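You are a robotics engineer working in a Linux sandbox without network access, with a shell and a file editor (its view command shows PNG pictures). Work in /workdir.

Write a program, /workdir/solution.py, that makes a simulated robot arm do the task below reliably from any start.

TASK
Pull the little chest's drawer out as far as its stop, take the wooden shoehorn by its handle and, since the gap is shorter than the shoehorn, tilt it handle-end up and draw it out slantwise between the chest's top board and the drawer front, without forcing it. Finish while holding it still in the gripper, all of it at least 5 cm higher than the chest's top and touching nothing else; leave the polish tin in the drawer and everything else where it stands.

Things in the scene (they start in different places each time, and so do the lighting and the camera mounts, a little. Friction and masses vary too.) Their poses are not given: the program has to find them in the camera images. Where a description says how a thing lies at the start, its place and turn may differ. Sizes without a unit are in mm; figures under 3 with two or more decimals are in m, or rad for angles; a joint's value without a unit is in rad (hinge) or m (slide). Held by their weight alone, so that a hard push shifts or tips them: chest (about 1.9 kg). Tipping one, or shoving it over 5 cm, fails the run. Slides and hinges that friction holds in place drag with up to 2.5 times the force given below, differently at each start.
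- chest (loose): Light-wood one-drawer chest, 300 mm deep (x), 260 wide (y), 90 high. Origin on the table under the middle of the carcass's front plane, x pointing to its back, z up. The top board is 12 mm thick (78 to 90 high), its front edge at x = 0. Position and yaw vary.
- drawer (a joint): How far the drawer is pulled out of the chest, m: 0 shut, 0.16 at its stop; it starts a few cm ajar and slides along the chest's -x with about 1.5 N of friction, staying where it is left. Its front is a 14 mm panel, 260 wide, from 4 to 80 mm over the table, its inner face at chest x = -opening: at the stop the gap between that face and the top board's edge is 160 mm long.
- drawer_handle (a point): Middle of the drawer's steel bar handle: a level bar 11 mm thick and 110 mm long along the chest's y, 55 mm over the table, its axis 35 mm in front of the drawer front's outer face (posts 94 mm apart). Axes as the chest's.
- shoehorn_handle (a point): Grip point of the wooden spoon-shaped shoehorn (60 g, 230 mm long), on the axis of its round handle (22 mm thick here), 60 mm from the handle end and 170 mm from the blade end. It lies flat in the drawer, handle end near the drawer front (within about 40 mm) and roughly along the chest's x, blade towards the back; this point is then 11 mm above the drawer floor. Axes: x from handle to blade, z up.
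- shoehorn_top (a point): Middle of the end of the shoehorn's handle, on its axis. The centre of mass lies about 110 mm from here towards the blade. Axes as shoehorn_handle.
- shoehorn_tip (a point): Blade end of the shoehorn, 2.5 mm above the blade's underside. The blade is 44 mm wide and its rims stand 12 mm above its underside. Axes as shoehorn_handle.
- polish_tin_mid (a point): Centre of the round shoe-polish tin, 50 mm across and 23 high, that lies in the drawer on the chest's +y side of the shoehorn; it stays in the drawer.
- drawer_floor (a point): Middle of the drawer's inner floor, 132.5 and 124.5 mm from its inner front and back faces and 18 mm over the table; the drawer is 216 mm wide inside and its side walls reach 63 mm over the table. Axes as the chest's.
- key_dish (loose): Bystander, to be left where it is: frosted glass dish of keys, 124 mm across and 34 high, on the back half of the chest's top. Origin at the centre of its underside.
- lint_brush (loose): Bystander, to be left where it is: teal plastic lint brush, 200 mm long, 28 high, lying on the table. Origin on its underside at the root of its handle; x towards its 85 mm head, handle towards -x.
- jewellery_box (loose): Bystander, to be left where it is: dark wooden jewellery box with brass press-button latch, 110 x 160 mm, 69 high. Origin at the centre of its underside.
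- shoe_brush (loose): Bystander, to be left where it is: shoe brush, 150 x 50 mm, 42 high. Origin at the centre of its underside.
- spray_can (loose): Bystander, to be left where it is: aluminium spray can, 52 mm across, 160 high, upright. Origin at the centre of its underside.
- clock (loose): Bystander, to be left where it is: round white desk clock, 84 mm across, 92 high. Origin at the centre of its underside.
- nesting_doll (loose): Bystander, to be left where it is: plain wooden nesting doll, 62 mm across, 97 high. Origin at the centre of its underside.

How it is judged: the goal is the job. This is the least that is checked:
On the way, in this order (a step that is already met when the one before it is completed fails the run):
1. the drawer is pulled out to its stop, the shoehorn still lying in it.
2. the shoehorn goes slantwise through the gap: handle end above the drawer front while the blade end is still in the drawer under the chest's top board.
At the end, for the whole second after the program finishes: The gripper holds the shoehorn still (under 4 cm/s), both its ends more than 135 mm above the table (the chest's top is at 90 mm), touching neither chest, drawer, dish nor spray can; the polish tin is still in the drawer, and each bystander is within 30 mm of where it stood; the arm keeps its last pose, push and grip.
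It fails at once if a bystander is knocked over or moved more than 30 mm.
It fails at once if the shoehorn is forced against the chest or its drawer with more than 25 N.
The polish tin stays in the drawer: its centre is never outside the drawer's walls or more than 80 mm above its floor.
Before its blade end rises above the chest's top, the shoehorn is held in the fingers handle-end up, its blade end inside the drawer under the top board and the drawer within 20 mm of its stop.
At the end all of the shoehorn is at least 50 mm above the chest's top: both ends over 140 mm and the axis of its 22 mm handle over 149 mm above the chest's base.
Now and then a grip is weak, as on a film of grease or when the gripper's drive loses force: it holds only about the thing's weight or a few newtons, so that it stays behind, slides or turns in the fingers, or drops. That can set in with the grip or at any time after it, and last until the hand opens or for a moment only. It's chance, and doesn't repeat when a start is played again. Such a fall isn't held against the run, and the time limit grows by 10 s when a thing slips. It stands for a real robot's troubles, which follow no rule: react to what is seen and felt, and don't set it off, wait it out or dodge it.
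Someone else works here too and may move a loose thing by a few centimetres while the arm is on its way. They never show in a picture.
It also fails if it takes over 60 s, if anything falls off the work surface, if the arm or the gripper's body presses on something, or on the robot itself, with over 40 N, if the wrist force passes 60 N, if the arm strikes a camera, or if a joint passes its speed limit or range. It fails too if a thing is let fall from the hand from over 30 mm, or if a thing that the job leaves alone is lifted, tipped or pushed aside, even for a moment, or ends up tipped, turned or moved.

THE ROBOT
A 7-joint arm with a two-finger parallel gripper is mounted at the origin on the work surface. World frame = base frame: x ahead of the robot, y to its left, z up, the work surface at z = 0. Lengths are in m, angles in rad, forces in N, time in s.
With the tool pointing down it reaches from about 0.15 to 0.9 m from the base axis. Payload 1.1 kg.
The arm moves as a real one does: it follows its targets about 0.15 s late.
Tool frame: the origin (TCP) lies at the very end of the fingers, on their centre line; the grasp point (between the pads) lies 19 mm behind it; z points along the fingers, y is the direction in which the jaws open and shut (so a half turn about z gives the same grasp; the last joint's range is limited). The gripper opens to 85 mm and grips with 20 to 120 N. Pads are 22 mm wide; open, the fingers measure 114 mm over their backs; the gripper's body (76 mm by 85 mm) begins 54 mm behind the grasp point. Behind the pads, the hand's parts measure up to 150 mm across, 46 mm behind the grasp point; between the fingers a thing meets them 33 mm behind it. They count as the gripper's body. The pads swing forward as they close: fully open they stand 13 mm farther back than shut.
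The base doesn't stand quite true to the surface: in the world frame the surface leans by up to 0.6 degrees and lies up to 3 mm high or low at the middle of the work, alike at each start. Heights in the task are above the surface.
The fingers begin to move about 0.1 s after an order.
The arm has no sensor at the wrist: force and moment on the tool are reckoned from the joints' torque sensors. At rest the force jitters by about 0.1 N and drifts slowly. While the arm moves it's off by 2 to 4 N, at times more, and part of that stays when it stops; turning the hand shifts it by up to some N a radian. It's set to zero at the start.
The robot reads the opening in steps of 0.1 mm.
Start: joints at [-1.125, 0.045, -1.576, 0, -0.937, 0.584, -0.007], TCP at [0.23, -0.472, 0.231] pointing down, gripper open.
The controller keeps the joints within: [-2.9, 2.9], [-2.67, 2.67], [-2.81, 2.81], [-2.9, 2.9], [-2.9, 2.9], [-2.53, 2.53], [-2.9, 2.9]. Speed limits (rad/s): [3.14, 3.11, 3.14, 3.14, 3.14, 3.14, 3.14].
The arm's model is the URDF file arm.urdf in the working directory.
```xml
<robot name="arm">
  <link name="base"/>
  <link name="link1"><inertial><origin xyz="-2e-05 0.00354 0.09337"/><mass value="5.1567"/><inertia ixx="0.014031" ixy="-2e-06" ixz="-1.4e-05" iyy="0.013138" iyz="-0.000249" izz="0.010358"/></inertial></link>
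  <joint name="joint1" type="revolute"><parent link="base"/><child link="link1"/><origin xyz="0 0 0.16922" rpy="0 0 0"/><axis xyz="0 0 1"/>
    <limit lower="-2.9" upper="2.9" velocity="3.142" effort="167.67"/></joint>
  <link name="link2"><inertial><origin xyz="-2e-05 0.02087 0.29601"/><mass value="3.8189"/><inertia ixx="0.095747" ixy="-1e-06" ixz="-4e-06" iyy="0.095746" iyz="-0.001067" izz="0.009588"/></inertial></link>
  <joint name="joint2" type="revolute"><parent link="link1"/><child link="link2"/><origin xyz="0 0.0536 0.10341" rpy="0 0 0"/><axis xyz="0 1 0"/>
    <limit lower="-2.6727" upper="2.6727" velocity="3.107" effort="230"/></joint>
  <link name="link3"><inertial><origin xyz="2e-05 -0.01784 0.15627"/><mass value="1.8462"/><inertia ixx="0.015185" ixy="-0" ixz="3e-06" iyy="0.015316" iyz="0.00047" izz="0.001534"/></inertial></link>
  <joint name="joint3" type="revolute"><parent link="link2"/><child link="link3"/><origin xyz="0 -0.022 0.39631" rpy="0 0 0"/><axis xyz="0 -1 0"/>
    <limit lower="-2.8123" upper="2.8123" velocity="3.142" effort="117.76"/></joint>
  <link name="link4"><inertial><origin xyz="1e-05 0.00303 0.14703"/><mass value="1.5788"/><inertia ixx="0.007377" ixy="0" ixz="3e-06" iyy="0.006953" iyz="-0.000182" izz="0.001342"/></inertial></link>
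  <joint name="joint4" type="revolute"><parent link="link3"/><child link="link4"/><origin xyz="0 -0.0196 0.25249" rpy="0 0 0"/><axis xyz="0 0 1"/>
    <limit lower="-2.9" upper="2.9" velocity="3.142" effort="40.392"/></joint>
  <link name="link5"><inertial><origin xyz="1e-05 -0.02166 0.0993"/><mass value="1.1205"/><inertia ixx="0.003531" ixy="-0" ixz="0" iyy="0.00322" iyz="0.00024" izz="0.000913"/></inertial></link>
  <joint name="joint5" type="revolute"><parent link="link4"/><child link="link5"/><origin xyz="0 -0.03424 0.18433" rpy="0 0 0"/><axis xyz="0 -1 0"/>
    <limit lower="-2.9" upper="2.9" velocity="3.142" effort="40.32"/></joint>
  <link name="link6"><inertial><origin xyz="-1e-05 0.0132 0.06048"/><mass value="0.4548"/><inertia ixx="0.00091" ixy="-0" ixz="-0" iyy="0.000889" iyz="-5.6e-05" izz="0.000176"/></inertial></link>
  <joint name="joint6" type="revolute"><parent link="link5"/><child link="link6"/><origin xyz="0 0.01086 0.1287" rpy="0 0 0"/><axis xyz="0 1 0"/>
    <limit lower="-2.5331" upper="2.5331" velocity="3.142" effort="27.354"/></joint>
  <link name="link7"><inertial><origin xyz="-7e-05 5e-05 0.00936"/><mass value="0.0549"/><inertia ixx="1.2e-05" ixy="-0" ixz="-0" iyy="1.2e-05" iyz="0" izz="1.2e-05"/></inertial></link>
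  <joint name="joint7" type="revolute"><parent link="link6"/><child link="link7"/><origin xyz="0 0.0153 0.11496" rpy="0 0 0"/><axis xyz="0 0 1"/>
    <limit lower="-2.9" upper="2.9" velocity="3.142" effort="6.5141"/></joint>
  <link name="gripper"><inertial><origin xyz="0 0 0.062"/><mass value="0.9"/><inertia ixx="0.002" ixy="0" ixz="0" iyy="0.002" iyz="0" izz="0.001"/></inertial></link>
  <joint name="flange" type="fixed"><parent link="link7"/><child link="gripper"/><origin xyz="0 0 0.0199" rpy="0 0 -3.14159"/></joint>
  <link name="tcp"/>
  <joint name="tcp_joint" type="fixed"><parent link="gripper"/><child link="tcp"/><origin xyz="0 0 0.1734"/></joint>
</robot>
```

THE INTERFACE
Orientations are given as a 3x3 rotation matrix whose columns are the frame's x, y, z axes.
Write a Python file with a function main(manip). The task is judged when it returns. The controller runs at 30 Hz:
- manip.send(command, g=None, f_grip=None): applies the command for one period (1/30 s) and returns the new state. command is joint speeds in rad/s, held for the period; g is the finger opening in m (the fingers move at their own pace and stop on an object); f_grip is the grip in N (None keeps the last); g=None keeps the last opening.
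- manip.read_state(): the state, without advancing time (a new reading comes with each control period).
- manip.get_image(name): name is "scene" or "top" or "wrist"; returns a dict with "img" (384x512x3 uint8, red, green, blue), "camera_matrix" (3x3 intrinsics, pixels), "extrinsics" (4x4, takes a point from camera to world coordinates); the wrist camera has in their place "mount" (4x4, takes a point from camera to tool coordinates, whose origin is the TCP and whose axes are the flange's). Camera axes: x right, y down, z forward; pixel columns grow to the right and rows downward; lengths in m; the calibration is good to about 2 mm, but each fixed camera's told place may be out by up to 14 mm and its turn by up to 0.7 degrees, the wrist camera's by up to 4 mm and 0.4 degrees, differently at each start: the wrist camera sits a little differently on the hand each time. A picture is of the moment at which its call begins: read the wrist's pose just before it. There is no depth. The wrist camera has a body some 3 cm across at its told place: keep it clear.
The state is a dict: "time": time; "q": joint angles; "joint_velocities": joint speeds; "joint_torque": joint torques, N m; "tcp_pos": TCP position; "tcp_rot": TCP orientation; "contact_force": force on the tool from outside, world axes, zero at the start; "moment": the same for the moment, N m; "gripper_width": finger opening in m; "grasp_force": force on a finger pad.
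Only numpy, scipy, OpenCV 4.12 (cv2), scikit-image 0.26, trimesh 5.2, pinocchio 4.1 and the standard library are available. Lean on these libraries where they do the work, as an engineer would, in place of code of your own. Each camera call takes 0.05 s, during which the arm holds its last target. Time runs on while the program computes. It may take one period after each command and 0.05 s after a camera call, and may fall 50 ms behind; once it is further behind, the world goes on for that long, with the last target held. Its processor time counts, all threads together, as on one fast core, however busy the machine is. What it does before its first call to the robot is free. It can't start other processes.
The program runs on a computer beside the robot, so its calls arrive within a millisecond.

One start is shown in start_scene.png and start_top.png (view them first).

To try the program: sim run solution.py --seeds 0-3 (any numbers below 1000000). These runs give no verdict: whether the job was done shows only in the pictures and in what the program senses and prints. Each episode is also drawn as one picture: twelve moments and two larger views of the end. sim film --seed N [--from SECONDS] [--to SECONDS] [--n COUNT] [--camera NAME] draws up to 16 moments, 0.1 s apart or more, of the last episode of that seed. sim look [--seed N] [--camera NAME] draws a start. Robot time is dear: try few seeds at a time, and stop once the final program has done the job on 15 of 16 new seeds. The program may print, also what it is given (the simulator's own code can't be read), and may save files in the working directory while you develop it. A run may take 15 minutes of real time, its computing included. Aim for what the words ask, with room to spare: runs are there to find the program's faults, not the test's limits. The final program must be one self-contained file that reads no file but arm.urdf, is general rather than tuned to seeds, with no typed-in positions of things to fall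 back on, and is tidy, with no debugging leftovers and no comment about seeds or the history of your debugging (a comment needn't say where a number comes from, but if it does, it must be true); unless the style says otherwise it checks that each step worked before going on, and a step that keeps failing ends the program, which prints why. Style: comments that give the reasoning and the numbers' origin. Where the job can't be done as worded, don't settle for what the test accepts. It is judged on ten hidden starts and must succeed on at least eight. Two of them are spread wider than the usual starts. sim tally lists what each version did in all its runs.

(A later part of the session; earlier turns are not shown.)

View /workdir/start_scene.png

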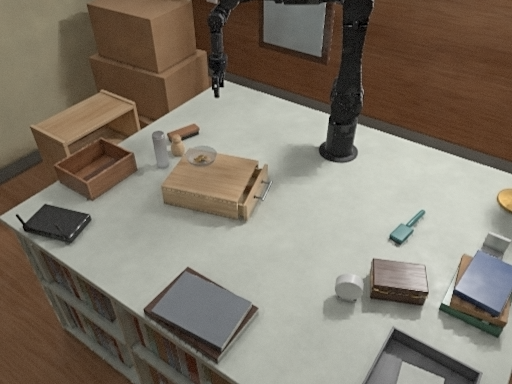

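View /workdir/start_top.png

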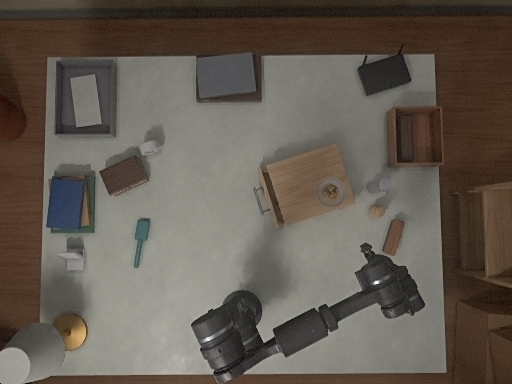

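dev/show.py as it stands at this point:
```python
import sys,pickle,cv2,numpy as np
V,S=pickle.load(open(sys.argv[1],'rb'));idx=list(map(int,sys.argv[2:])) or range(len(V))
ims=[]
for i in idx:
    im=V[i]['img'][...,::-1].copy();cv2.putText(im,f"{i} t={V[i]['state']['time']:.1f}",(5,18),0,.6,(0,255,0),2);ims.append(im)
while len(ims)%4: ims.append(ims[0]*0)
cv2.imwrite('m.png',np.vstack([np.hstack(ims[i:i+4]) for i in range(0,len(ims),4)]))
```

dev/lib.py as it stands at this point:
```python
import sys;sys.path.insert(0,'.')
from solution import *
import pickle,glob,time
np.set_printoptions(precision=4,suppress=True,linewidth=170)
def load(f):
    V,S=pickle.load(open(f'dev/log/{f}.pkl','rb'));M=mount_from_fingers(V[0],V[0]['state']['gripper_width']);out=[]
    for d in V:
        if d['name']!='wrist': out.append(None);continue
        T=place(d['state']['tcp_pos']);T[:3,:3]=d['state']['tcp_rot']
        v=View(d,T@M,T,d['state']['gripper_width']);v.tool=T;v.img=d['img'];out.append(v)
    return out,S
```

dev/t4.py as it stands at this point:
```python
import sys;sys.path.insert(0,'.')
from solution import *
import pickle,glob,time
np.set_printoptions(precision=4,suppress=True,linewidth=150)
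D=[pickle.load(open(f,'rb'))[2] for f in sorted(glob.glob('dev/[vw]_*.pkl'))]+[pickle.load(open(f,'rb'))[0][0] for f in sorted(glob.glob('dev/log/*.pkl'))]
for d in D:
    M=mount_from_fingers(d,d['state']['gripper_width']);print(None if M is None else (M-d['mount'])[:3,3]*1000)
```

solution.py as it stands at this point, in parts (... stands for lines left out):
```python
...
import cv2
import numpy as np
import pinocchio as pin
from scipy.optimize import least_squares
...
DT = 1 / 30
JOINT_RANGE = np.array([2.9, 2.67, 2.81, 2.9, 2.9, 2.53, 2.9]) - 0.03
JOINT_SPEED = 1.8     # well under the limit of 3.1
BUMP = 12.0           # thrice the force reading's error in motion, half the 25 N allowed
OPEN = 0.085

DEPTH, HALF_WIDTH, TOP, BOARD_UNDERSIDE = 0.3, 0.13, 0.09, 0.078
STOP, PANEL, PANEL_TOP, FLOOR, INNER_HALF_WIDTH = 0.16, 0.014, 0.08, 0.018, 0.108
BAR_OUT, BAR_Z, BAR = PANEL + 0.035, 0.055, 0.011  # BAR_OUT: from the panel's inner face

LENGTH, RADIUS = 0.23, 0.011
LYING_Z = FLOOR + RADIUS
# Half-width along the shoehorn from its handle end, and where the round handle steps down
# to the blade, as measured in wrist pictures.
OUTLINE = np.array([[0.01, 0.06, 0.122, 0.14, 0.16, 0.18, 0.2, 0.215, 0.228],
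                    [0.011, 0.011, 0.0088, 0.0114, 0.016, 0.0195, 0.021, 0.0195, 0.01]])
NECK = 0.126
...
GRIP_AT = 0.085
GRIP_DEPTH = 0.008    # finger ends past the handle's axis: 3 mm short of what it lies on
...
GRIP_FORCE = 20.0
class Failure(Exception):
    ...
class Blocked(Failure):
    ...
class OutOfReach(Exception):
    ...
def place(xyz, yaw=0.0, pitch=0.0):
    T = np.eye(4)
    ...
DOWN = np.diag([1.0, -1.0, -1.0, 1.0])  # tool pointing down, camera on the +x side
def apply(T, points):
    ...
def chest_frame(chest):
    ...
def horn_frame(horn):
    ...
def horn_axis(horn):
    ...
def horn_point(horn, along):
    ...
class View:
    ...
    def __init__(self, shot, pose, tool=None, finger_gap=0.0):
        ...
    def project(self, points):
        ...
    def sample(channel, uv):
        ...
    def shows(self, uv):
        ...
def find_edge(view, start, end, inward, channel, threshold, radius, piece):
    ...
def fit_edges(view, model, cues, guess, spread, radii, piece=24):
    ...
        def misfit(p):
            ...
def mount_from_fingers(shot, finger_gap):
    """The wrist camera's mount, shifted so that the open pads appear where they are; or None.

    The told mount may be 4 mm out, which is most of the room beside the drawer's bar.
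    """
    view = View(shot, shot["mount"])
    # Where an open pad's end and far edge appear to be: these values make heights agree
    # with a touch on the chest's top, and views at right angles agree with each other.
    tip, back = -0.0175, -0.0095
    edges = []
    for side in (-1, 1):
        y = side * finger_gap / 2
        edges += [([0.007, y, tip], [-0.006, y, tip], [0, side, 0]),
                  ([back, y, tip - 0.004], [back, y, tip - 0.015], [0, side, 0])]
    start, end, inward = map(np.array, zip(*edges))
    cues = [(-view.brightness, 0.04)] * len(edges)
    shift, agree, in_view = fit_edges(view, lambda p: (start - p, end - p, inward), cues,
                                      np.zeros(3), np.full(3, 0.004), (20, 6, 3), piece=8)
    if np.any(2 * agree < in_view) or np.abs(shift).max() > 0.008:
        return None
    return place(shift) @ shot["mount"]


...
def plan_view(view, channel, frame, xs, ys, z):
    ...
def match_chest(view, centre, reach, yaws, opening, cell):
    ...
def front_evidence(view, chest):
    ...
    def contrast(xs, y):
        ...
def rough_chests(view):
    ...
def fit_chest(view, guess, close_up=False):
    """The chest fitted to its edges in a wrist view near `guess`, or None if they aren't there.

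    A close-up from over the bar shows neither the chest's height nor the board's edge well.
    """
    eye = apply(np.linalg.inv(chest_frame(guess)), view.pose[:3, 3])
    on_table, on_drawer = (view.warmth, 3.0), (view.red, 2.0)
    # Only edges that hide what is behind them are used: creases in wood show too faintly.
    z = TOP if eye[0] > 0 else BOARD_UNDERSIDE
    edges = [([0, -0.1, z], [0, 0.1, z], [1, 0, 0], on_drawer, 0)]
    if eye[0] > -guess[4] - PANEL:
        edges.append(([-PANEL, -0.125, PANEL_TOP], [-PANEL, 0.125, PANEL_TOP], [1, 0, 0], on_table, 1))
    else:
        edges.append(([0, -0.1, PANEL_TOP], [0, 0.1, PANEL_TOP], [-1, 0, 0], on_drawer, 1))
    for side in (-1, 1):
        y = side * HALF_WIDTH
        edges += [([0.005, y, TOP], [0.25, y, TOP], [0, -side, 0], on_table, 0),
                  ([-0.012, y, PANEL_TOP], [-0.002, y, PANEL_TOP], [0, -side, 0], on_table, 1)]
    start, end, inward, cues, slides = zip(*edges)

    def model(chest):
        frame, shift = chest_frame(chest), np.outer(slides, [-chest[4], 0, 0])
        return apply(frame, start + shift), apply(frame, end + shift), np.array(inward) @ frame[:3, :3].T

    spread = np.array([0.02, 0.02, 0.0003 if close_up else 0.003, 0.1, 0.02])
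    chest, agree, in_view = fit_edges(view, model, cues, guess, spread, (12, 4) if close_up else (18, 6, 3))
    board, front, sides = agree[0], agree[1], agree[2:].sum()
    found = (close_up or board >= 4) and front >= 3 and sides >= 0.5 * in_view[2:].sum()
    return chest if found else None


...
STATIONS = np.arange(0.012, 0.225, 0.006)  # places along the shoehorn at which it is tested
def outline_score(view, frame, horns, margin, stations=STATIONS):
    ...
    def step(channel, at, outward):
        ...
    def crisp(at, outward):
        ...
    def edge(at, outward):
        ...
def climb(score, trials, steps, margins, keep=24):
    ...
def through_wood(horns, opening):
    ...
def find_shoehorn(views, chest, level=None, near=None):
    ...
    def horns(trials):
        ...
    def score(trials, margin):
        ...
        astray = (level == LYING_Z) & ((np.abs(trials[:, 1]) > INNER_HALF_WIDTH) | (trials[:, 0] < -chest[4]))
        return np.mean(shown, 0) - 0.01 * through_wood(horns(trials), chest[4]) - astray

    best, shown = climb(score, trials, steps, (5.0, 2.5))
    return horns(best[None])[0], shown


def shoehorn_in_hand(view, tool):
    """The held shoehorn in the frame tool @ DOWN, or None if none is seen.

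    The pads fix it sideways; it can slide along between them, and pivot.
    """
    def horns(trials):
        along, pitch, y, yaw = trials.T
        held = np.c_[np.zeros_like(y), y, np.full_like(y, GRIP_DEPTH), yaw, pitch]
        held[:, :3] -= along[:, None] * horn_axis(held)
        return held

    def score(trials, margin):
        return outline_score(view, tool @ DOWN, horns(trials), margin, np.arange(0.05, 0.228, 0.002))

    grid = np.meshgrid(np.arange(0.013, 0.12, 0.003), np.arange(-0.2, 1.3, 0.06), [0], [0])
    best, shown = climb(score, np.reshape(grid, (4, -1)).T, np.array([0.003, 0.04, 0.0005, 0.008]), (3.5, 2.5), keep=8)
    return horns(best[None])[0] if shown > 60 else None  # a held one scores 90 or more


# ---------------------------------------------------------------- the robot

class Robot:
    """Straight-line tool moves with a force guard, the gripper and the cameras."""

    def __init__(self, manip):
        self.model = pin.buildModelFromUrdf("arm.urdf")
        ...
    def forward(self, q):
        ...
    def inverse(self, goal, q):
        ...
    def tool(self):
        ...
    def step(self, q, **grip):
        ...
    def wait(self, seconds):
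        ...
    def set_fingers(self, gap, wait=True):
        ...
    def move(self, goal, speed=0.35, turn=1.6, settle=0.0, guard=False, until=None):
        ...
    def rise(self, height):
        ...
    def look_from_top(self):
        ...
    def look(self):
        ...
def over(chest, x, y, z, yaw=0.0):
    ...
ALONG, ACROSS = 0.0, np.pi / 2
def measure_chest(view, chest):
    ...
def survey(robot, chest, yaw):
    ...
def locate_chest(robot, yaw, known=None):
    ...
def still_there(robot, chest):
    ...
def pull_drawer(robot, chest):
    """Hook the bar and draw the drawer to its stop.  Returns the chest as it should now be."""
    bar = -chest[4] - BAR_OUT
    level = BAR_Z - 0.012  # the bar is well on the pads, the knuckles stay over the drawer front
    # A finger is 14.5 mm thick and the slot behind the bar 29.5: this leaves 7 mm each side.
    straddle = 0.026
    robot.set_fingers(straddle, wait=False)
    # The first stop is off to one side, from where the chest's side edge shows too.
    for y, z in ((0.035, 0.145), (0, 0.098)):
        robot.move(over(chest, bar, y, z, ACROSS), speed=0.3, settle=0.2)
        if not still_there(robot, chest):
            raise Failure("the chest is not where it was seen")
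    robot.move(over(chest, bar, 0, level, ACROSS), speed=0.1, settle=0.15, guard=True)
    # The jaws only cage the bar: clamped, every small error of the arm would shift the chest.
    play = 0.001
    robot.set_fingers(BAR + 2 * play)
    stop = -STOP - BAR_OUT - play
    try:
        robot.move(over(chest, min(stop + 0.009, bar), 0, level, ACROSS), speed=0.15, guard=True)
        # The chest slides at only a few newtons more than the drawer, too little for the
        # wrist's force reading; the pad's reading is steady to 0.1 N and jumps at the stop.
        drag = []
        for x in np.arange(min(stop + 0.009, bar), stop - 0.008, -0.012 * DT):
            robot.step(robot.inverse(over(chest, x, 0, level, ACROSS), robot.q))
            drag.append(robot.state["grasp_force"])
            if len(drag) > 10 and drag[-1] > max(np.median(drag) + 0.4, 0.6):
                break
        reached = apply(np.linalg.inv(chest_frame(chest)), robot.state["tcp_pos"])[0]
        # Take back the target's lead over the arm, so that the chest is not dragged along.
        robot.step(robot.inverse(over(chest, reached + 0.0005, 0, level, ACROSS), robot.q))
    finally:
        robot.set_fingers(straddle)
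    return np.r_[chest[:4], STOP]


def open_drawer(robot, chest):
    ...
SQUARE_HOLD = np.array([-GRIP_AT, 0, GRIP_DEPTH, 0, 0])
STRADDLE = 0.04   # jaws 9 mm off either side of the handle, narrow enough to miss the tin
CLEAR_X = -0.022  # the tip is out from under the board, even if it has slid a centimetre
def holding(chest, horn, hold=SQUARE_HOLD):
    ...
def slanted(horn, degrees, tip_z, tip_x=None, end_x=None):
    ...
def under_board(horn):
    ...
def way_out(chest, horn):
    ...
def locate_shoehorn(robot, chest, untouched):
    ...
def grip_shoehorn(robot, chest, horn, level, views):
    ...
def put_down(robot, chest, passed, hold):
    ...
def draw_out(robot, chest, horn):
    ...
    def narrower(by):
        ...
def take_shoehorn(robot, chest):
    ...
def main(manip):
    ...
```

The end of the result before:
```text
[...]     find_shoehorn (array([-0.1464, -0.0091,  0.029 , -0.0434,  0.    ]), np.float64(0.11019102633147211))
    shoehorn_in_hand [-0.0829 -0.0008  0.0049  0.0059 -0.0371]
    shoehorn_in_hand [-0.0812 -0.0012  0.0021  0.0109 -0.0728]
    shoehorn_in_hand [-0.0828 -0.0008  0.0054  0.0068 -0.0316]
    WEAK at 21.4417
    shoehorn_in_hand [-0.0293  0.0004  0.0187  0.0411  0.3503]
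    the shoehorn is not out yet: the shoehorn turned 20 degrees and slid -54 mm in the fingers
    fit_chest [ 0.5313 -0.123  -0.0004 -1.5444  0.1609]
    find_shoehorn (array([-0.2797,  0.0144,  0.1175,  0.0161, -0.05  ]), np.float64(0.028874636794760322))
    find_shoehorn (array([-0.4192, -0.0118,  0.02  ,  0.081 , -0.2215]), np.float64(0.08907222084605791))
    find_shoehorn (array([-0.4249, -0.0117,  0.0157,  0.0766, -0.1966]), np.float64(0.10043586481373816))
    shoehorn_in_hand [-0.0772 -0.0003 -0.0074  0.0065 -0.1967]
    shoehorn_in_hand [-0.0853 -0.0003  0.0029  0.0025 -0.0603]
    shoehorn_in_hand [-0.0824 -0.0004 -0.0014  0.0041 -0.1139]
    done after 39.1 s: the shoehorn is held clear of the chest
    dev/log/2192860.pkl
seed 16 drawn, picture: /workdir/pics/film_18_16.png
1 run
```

```bash
cd /workdir; python3 - <<'E'
import pickle,numpy as np
V,S=pickle.load(open('dev/log/2192454.pkl','rb'))
for s in S[::2]:
    if 6.5<s['time']<12: print(round(s['time'],2),(s['tcp_pos']*1000).round(1),s['contact_force'].round(1),round(s['gripper_width']*1000,1),round(s['grasp_force'],2))
E
python3 dev/show.py dev/log/2192454.pkl 2 3 4 5 6 7 8 9; sim film --seed 16 --from 21.2 --to 26.5 --n 16 --camera scene
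```

View /workdir/m.png

```text
6.55 [646.4 103.1  95.9] [-2.  -0.5  1.2] 26.0 0.0
6.62 [646.8 103.1  94.8] [-4.  -0.   2.9] 26.0 0.0
6.68 [647.2 103.2  92.2] [-4.3 -0.3  2.6] 26.0 0.0
6.75 [647.2 103.2  87.2] [-2.4  0.7  2.8] 26.0 0.0
6.82 [646.7 103.1  80.5] [-3.6  0.9  2.2] 26.0 0.0
6.88 [646.2 103.1  73.1] [-3.2 -1.4  3.7] 26.0 0.0
6.95 [645.8 103.   65.8] [-2.8 -0.4  1. ] 26.0 0.0
7.02 [645.5 102.9  59.1] [-3.8 -0.2  3. ] 26.0 0.0
7.08 [645.4 102.9  53.4] [-2.5  0.2  1.7] 26.0 0.0
7.15 [645.4 102.9  48.7] [-2.8 -1.8  1.7] 26.0 0.0
7.22 [645.4 102.9  45.4] [-4.1 -0.9  1.5] 26.0 0.0
7.28 [645.4 102.9  43.4] [-3.3 -0.3  0.7] 26.0 0.0
7.35 [645.6 102.9  42.4] [-4.6  0.8  1. ] 26.0 0.0
7.42 [645.8 103.   42.2] [-4.5 -0.   1.4] 26.0 0.0
7.48 [646.  103.1  42.2] [-4.3 -0.1  1.9] 26.0 0.0
7.55 [646.  103.2  42.3] [-4.4  0.4  2.5] 26.0 0.0
7.62 [646.  103.2  42.2] [-4.3  0.4  2.3] 17.6 0.0
7.68 [645.9 102.9  42.2] [-5.8 -1.2  3.4] 13.1 1.01
7.75 [646.  102.7  42.2] [-4.5 -0.1  1.9] 12.9 0.13
7.82 [646.  102.8  42.2] [-4.3 -0.3  2.1] 12.9 0.25
7.88 [646.  102.8  42.2] [-4.2 -0.3  2.1] 12.9 0.24
7.95 [646.  102.8  42.1] [-4.7 -0.6  2.3] 12.9 0.2
8.02 [645.9 102.9  41.9] [-4.9 -3.   4.2] 12.9 1.62
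8.08 [645.8 103.3  41.5] [-3.4 -3.9  4.8] 12.9 1.8
8.15 [645.6 105.   40.8] [-3.2 -4.8  5.4] 12.9 1.87
8.22 [645.7 108.3  40.2] [-4.2 -3.8  6. ] 13.1 1.97
8.28 [646.4 112.9  40.2] [-2.9 -4.2  3. ] 13.1 1.99
8.35 [647.3 118.9  40.1] [-3.9 -3.7  1.1] 13.1 2.04
8.42 [648.4 126.1  40.1] [-3.6 -5.5 -0.8] 13.1 2.08
8.48 [649.5 134.2  40.1] [-2.6 -4.6 -1.5] 13.1 2.09
8.55 [650.8 143.2  40.1] [-4.5 -4.9 -1.3] 13.1 2.07
8.62 [652.4 152.7  40.2] [-4.7 -4.2 -3.4] 13.1 2.07
8.68 [654.4 162.6  40.6] [-5.  -4.9 -2.9] 13.1 2.02
8.75 [656.4 172.5  41. ] [-5.  -4.9 -2.9] 13.1 1.99
8.82 [658.1 182.2  41.3] [-5.7 -3.  -3.3] 13.1 1.93
8.88 [659.7 191.1  41.6] [-3.4 -2.5 -2.1] 13.1 1.87
8.95 [661.1 199.1  41.7] [-4.  -3.4 -2.1] 13.1 1.82
9.02 [662.2 205.9  41.8] [-4.9 -4.2 -1.1] 13.1 1.79
9.08 [663.1 211.4  41.8] [-3.3 -3.5 -2.5] 13.1 1.75
9.15 [663.8 215.7  41.8] [-3.  -3.8 -1. ] 13.1 1.74
9.22 [664.3 218.6  41.9] [-4.1 -3.8 -1.1] 12.9 1.68
9.28 [664.5 220.4  41.9] [-3.8 -3.2 -1.5] 12.9 1.67
9.35 [664.7 221.2  41.9] [-4.5 -3.  -2.7] 12.9 1.65
9.42 [664.7 221.5  41.9] [-4.9 -3.2 -2.3] 12.9 1.67
9.48 [664.8 221.7  41.9] [-4.4 -3.8 -2. ] 13.1 1.71
9.55 [664.9 222.3  42. ] [-3.7 -3.3 -2.8] 13.1 1.72
9.62 [665.  223.   41.9] [-4.7 -3.4 -3.1] 13.1 1.72
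9.68 [665.1 223.9  41.9] [-5.5 -3.2 -3.6] 13.1 1.71
9.75 [665.3 224.8  41.9] [-5.6 -3.8 -1.9] 13.1 1.71
9.82 [665.4 225.7  41.9] [-5.6 -3.7 -2.3] 13.1 1.71
9.88 [665.5 226.5  41.9] [-4.8 -3.3 -2.7] 12.9 1.71
9.95 [665.6 227.3  41.9] [-4.3 -3.4 -1.3] 12.9 1.71
10.02 [665.8 228.2  41.9] [-3.9 -3.2 -0.8] 13.1 1.71
10.08 [665.9 229.   41.9] [-4.6 -2.   0.4] 12.9 1.7
10.15 [666.1 229.8  41.9] [-5.5 -1.8 -0.6] 12.9 1.7
10.22 [666.2 230.5  41.9] [-3.7 -1.5 -0.6] 12.9 1.71
10.28 [666.3 231.3  41.9] [-4.5 -2.4 -1.2] 12.9 1.71
10.35 [666.4 232.1  41.9] [-3.8 -3.1 -2.9] 13.1 1.71
10.42 [666.5 232.9  41.9] [-4.1 -2.7 -3.1] 13.1 1.71
10.48 [666.7 233.7  41.9] [-4.  -2.7 -2.7] 13.1 1.71
10.55 [666.8 234.5  41.9] [-4.8 -2.6 -1.9] 12.9 1.71
10.62 [666.9 235.3  41.9] [-3.6 -4.2 -2.6] 12.9 1.71
10.68 [667.  236.   41.9] [-3.9 -4.4 -2.8] 13.1 1.71
10.75 [667.2 236.9  41.9] [-4.3 -3.7 -2.7] 12.9 1.71
10.82 [667.3 237.6  41.9] [-5.9 -2.  -2.5] 12.9 1.61
10.88 [667.3 237.7  41.9] [-5.9 -2.3 -1.7] 12.9 1.52
10.95 [668.  238.3  42.2] [-4.7  0.4  2.2] 21.3 0.0
11.02 [667.9 238.4  42.1] [-5.1  0.3  2. ] 25.9 0.0
11.08 [668.  238.4  42.2] [-4.9  0.2  1.9] 26.0 0.0
11.15 [667.9 238.4  42.1] [-4.8 -0.3  1.9] 26.0 0.0
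11.22 [668.  238.5  42.2] [-4.8 -0.5  2. ] 26.0 0.0
11.28 [668.  238.4  42.2] [-5.  -0.7  2.2] 26.0 0.0
11.35 [667.3 238.2  43. ] [-4.2 -1.3 -0.1] 26.0 0.0
11.42 [665.5 237.5  48.5] [-2.3  0.2 -1. ] 26.0 0.0
11.48 [665.3 237.5  59.8] [-3.4 -0.2 -0.1] 26.0 0.0
11.55 [666.2 237.8  75.5] [-4.4  0.1  0.2] 26.0 0.0
11.62 [667.4 238.2  92.8] [-3.2 -0.5  2.2] 26.0 0.0
11.68 [668.3 238.5 108.5] [-3.9 -0.6  2.3] 26.0 0.0
11.75 [668.8 238.4 120.3] [-1.9  0.6  3.5] 26.0 0.0
11.82 [668.8 238.2 126.9] [-1.9  0.2  2.4] 26.0 0.0
11.88 [668.1 237.8 129. ] [-3.9 -0.4  2.9] 26.0 0.0
11.95 [667.3 237.3 128.9] [-3.9 -0.6  1.9] 34.4 0.0
picture: /workdir/pics/part_1_16.png
```

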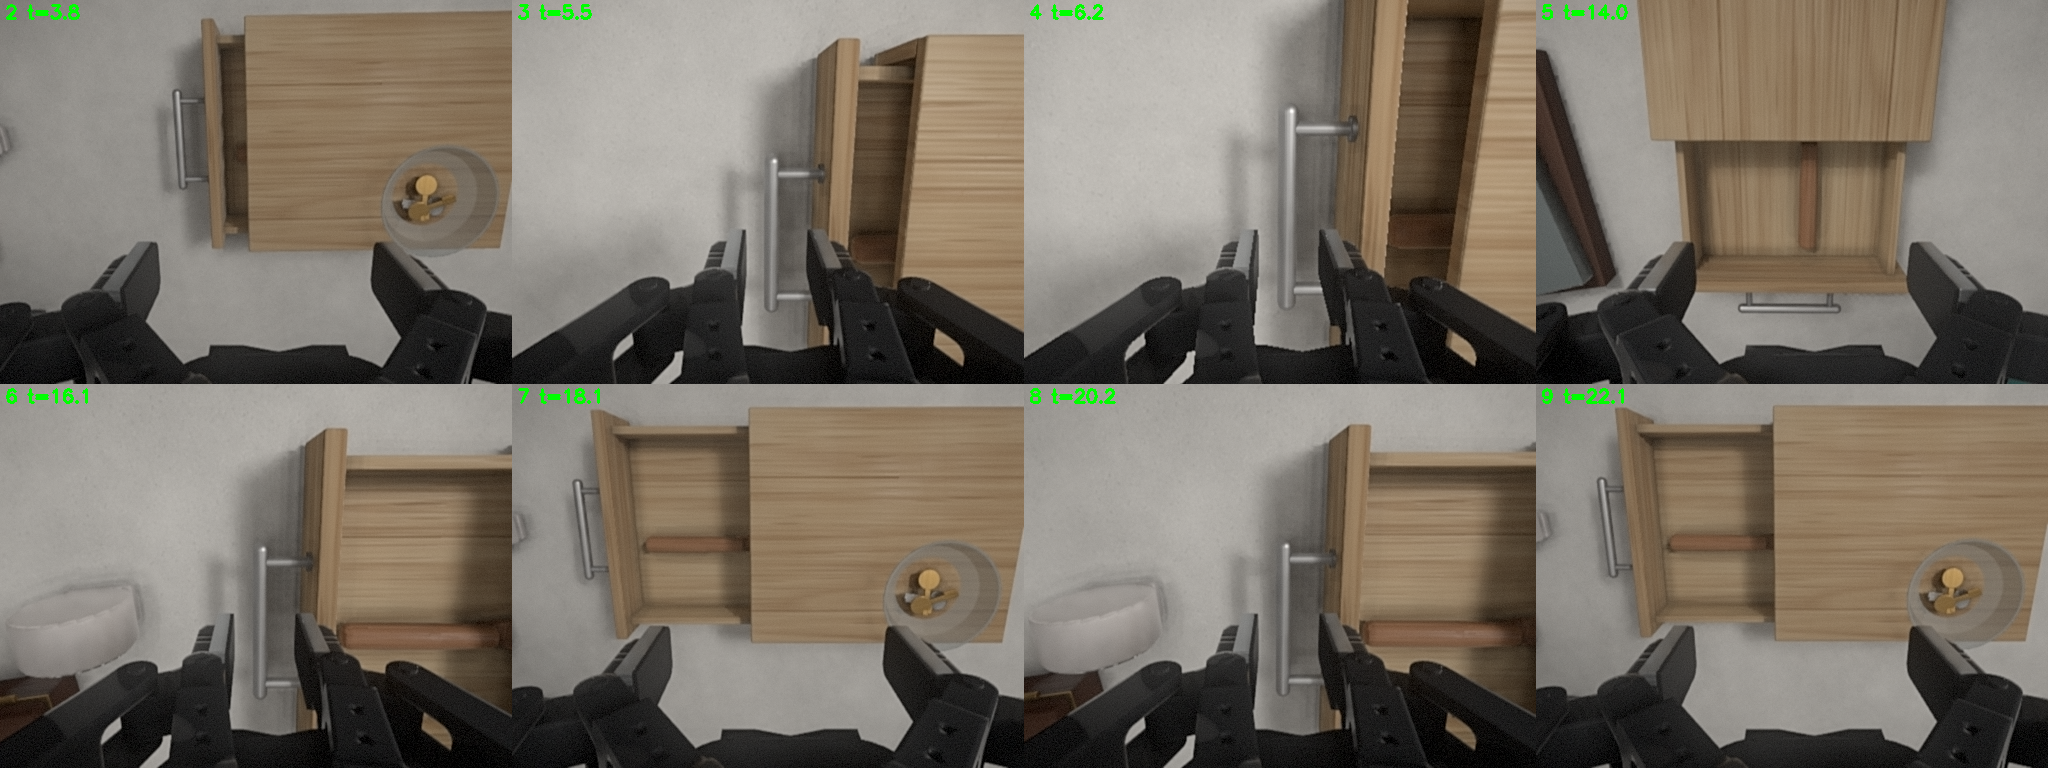

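View /workdir/pics/part_1_16.png

```bash
cd /workdir; python3 dev/show.py dev/log/2192860.pkl 10 11 12 14 15 16 17 19
```

View /workdir/m.png

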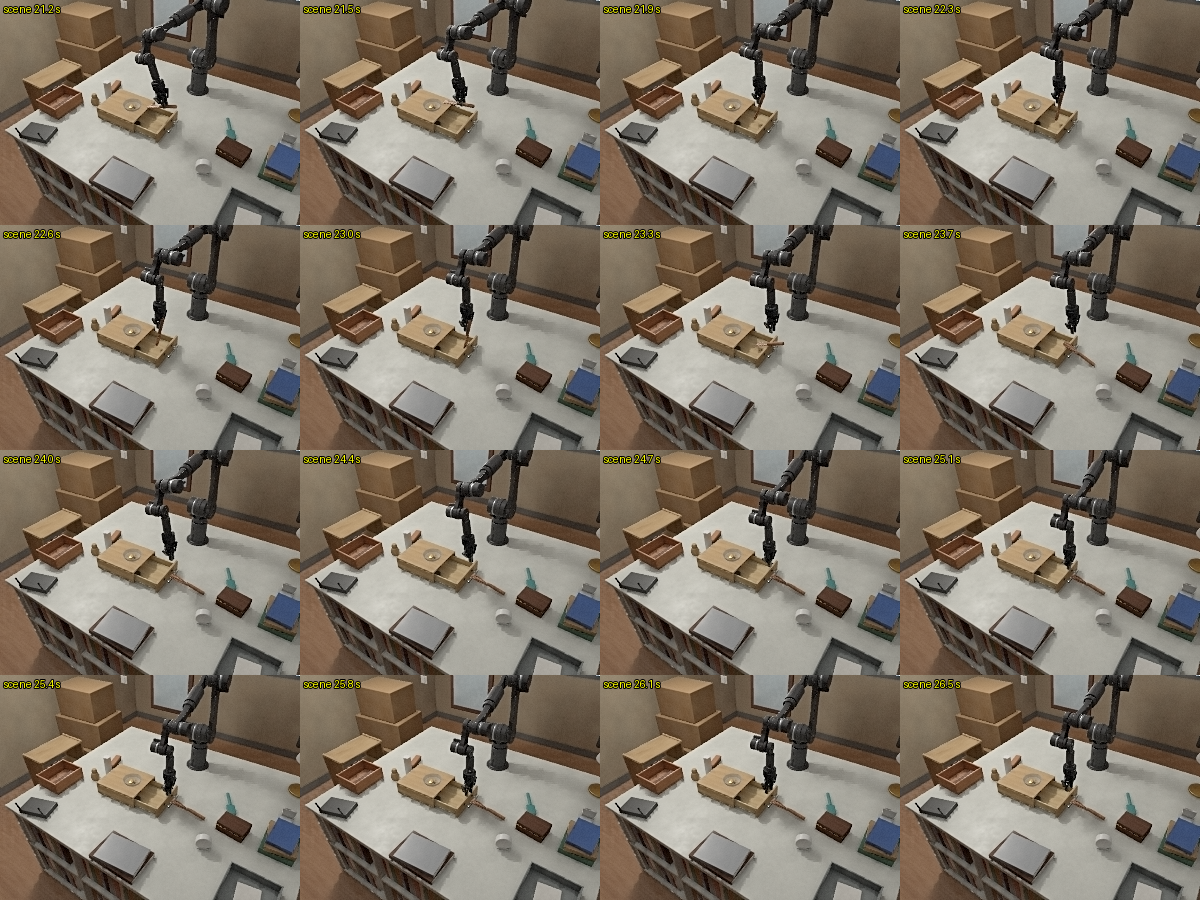

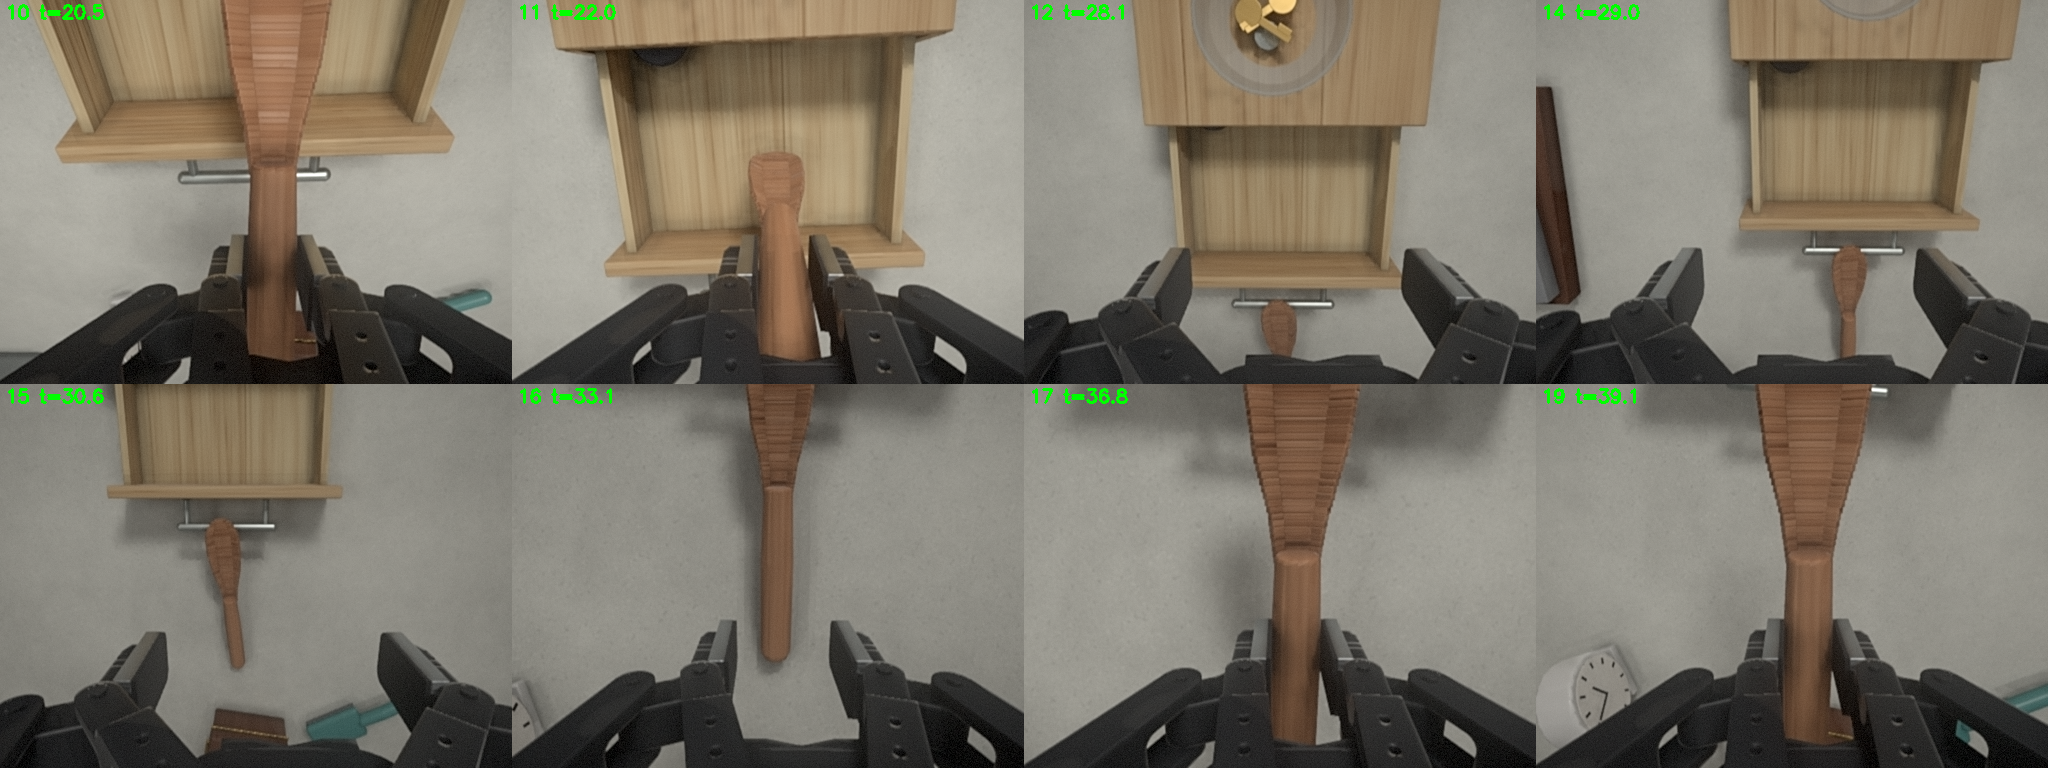

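```bash
cd /workdir; cat > dev/t7.py <<'E'
import sys;sys.path.insert(0,'dev')
from lib import *
import solution as S
f=S.fit_edges
def g(*a,**k):
    r=f(*a,**k);print(r);return r
S.fit_edges=g
V=load(2192454)[0]
for i in (6,8):fit_chest(V[i],np.array([0.6359,0.0402,-0.0016,-1.7337,0.151]),True)
for i in (3,4):fit_chest(V[i],np.array([0.6324,0.0233,-0.0018,-1.73,0.0316]),True)
E
python3 dev/t7.py
```

```text
(array([ 0.0004,  0.0041, -0.0005]), array([3, 2, 3, 2]), array([3, 2, 3, 2]))
(array([ 0.6261,  0.0455, -0.0016, -1.8002,  0.1539]), array([0, 2, 0, 0, 0, 1]), array([0, 4, 0, 0, 0, 1]))
(array([ 0.6254,  0.0457, -0.0016, -1.8041,  0.154 ]), array([0, 2, 0, 0, 0, 1]), array([0, 4, 0, 0, 0, 1]))
(array([ 0.6325,  0.0161, -0.0018, -1.7234,  0.038 ]), array([4, 4, 0, 0, 2, 1]), array([4, 4, 0, 0, 2, 1]))
(array([ 0.632 ,  0.0208, -0.0018, -1.7246,  0.0333]), array([6, 6, 0, 0, 0, 0]), array([6, 6, 0, 0, 0, 0]))
```

```bash
cd /workdir; python3 - <<'E'
s=open('solution.py').read()
def rep(a,b):
    global s
    assert s.count(a)==1,a
    s=s.replace(a,b)
def between(a,b,new):
    global s
    i=s.index(a);j=s.index(b,i) if b else len(s);s=s[:i]+new+s[j:]
between("    z = TOP if eye[0] > 0","    for side in (-1, 1):\n        y = side * HALF_WIDTH",'''    board_z = TOP if eye[0] > 0 else BOARD_UNDERSIDE
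    front_z = PANEL_TOP if eye[0] > -guess[4] - PANEL else PANEL_BOTTOM
    edges = [([0, -0.1, board_z], [0, 0.1, board_z], [1, 0, 0], on_drawer, 0),
             ([-PANEL, -0.125, front_z], [-PANEL, 0.125, front_z], [1, 0, 0], on_table, 1)]
''')
rep('''STOP, PANEL, PANEL_TOP, FLOOR, INNER_HALF_WIDTH = 0.16, 0.014, 0.08, 0.018, 0.108''','''STOP, FLOOR, INNER_HALF_WIDTH = 0.16, 0.018, 0.108
PANEL, PANEL_BOTTOM, PANEL_TOP = 0.014, 0.004, 0.08  # the drawer front''')
between("    stop = -STOP - BAR_OUT - play","    return np.r_[chest[:4], STOP]",'''    stop = -STOP - BAR_OUT - play
    # The chest slides at as little as 4 N and the drawer may take 3.5, too fine a difference
    # for the wrist's force reading.  The pad's reading (half the pull) is steady to 0.05 N.
    x, speed, drag = bar, 0.0, []
    while x > stop - 0.006:
        # Speed adds about 5 N per m/s to the drag, so a stiff drawer is pulled more slowly.
        cruise = np.interp(max(drag, default=0), [1.2, 1.7], [0.08, 0.03])
        speed = min(speed + 0.15 * DT, cruise, max(0.012, 2.5 * (x - stop - 0.005)))
        x -= speed * DT
        robot.step(robot.inverse(over(chest, x, 0, level, ACROSS), robot.q))
        drag.append(robot.state["grasp_force"])
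        before = drag[-9:-3]
        steady = len(before) == 6 and min(before) > 0.2 and np.ptp(before) < 0.15
        if drag[-1] > BUMP / 2 or (x < stop + 0.008 and steady and drag[-1] > max(before) + 0.2):
            break
    # Take back the target's lead over the arm, so that the chest is not dragged along.
    reached = apply(np.linalg.inv(chest_frame(chest)), robot.state["tcp_pos"])[0]
    robot.step(robot.inverse(over(chest, reached + 0.0005, 0, level, ACROSS), robot.q))
    robot.set_fingers(straddle)
''')
between("def shoehorn_in_hand","# ---------------------------------------------------------------- the robot",'''def held(along, pitch):
    """The shoehorn in the frame tool @ DOWN, gripped `along` from its end and turned by `pitch`."""
    horn = np.stack(np.broadcast_arrays(0.0, 0.0, GRIP_DEPTH, 0.0, pitch), -1)
    horn[..., :3] -= np.asarray(along)[..., None] * horn_axis(horn)
    return horn


def measure_hold(view, tool):
    """How the shoehorn sits in the hand, as (along, pitch) for held(); None if none is seen."""
    def score(trials, margin):
        along, pitch, x, y, yaw = trials.T
        horns = held(along, pitch)
        # Once it has swung far it may also have wandered across the pads' width.
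        horns[:, 0] += np.clip(x, -0.015, 0.015) * np.clip(2.5 * pitch - 1, 0, 1)
        horns[:, 1], horns[:, 3] = y, yaw
        return outline_score(view, tool @ DOWN, horns, margin, np.arange(0.03, 0.228, 0.0025))

    alongs = np.arange(0.013, 0.12, 0.003)
    grids = [np.meshgrid(alongs, np.arange(-0.2, 0.6, 0.06), 0, 0, 0),
             np.meshgrid(alongs[::3], np.arange(0.6, 1.5, 0.08), [-0.008, 0, 0.008], 0, 0)]
    steps = np.array([0.003, 0.04, 0.003, 0.0005, 0.008])
    best, shown = climb(score, np.vstack([np.reshape(g, (5, -1)).T for g in grids]), steps, (3.5, 2.5), keep=12)
    print(best,shown)
    return tuple(best[:2]) if shown > 50 else None  # in trials a held one scored 80 or more


''')
open('solution.py','w').write(s)
E
cat > dev/t8.py <<'E'
import sys;sys.path.insert(0,'dev')
from lib import *
import solution as S
for f in sorted(glob.glob('dev/log/*.pkl')):
    f=f[8:-4];V=load(f)[0];c=measure_chest(V[2],np.r_[apply(V[2].tool,[0.005,-.02,0])[:2],0,np.arctan2(V[2].tool[1,0],V[2].tool[0,0])-np.pi/2,.03])
    o=[]
    for i in ((3,4) if f!='2192454' else (3,4,6,8)):
        if i==6:c=np.array([0.6359,0.0402,-0.0016,-1.7337,0.151])
        x=fit_chest(V[i],c,True)
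        if x is None: o.append(None);continue
        a,b=(apply(chest_frame(k),[-k[4],0,0]) for k in (c,x));o.append(np.r_[((b-a)@chest_frame(c)[:3,:3])[:2]*1000,x[3]-c[3]].round(2))
    print(f,*o)
for f,idx in [(2192860,[8,9,10,11,17,18,19]),(2191011,[8,10,11]),(2191025,[8,10,11]),(2186276,[11,13,15,23,25,27]),(2186294,[21,23,25]),(2192196,[8,9])]:
    V=load(f)[0]
    for i in idx:
        t=time.time();print(f,i,end=' ');measure_hold(V[i],V[i].tool)
print(time.time()-t)
E
python3 dev/t8.py
```

```text
2184845 [1.71 0.5  0.  ] [ 2.15 -0.1   0.  ]
2184978 [ 0.92 -0.09 -0.  ] [ 1.44  0.02 -0.  ]
2186276 [1.47 1.26 0.  ] [ 1.61 -0.11  0.  ]
2186294 [ 0.6  -0.65  0.  ] [1.11 0.01 0.  ]
2190999 [2.09 0.03 0.  ] [ 2.55 -0.05  0.  ]
2191011 [1.83 0.22 0.  ] [ 2.43 -0.03  0.  ]
2191015 [ 1.48 -1.17  0.  ] [ 1.85 -0.01  0.  ]
2191025 [ 0.64  0.08 -0.  ] [ 0.86 -0.    0.  ]
2191793 [ 0.8  -0.54 -0.  ] [ 1.09  0.06 -0.  ]
2192196 [ 1.68 -0.6   0.  ] [ 2.31 -0.02  0.  ]
2192454 [1.88 1.02 0.  ] [ 2.12 -0.1   0.  ] [ 1.21 -0.06 -0.  ] [ 1.4  -0.11 -0.  ]
2192860 [ 1.08 -0.25  0.  ] [ 1.45 -0.1   0.  ]
2192860 8 [ 0.0832 -0.0232 -0.0036 -0.0004  0.0036] 158.48935640548785
2192860 9 [ 0.0822 -0.056   0.     -0.0011  0.0092] 158.39562127739308
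2192860 10 [ 0.0831 -0.021  -0.0035 -0.0004  0.0037] 158.63718391645867
2192860 11 [0.1117 1.4644 0.0161 0.0012 0.021 ] 74.34277542516307
2192860 17 [ 0.0782 -0.2105  0.0079 -0.0005  0.0084] 162.95101447392486
2192860 18 [ 0.0847 -0.0812  0.0033 -0.0002  0.0019] 173.2768489022548
2192860 19 [ 0.0847 -0.0819 -0.0022 -0.0002  0.0016] 172.93505865209409
2191011 8 [ 0.0831 -0.0403  0.0024 -0.0012  0.0115] 168.5731741565006
2191011 10 [ 0.0834 -0.0276  0.0047 -0.0009  0.0089] 166.55604418295346
2191011 11 [ 0.0795 -0.0966 -0.0013 -0.0012  0.0139] 176.89850016228152
2191025 8 [ 0.0829 -0.0584  0.0045 -0.0015  0.0133] 191.23888084344057
2191025 10 [ 0.0831 -0.0428  0.0006 -0.0009  0.0085] 185.7264704716858
2191025 11 [ 0.0831 -0.0483 -0.0056 -0.0018  0.0152] 167.9948373474433
2186276 11 [ 0.0638  0.1149  0.0069  0.002  -0.0198] 147.74765551405383
2186276 13 [ 0.0632 -0.0226 -0.0094  0.0013 -0.0034] 152.85558886066747
2186276 15 [ 0.0625 -0.0672  0.008   0.0004  0.0025] 163.1447167954576
2186276 23 [ 0.068   0.765   0.0056  0.0013 -0.009 ] 147.75988852294788
2186276 25 [ 0.0551  1.0387 -0.0043  0.0015 -0.0186] 116.16361662129925
2186276 27 [ 0.0587  0.9635 -0.0208 -0.0005  0.0057] 110.83465892120367
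2186294 21 [ 0.0665  0.241   0.0035 -0.0011  0.0065] 147.91021819890472
2186294 23 [ 0.0695  1.1396  0.0045 -0.0014  0.0109] 96.20159675777847
2186294 25 [0.1321 1.3904 0.0053 0.002  0.0333] 76.21403079223705
2192196 8 [ 0.0849  0.1101  0.0005 -0.0001  0.0001] 139.40548997612854
2192196 9 [ 0.0819  0.4809 -0.0134  0.0001 -0.0055] 135.72785394949136
0.16831326484680176
```

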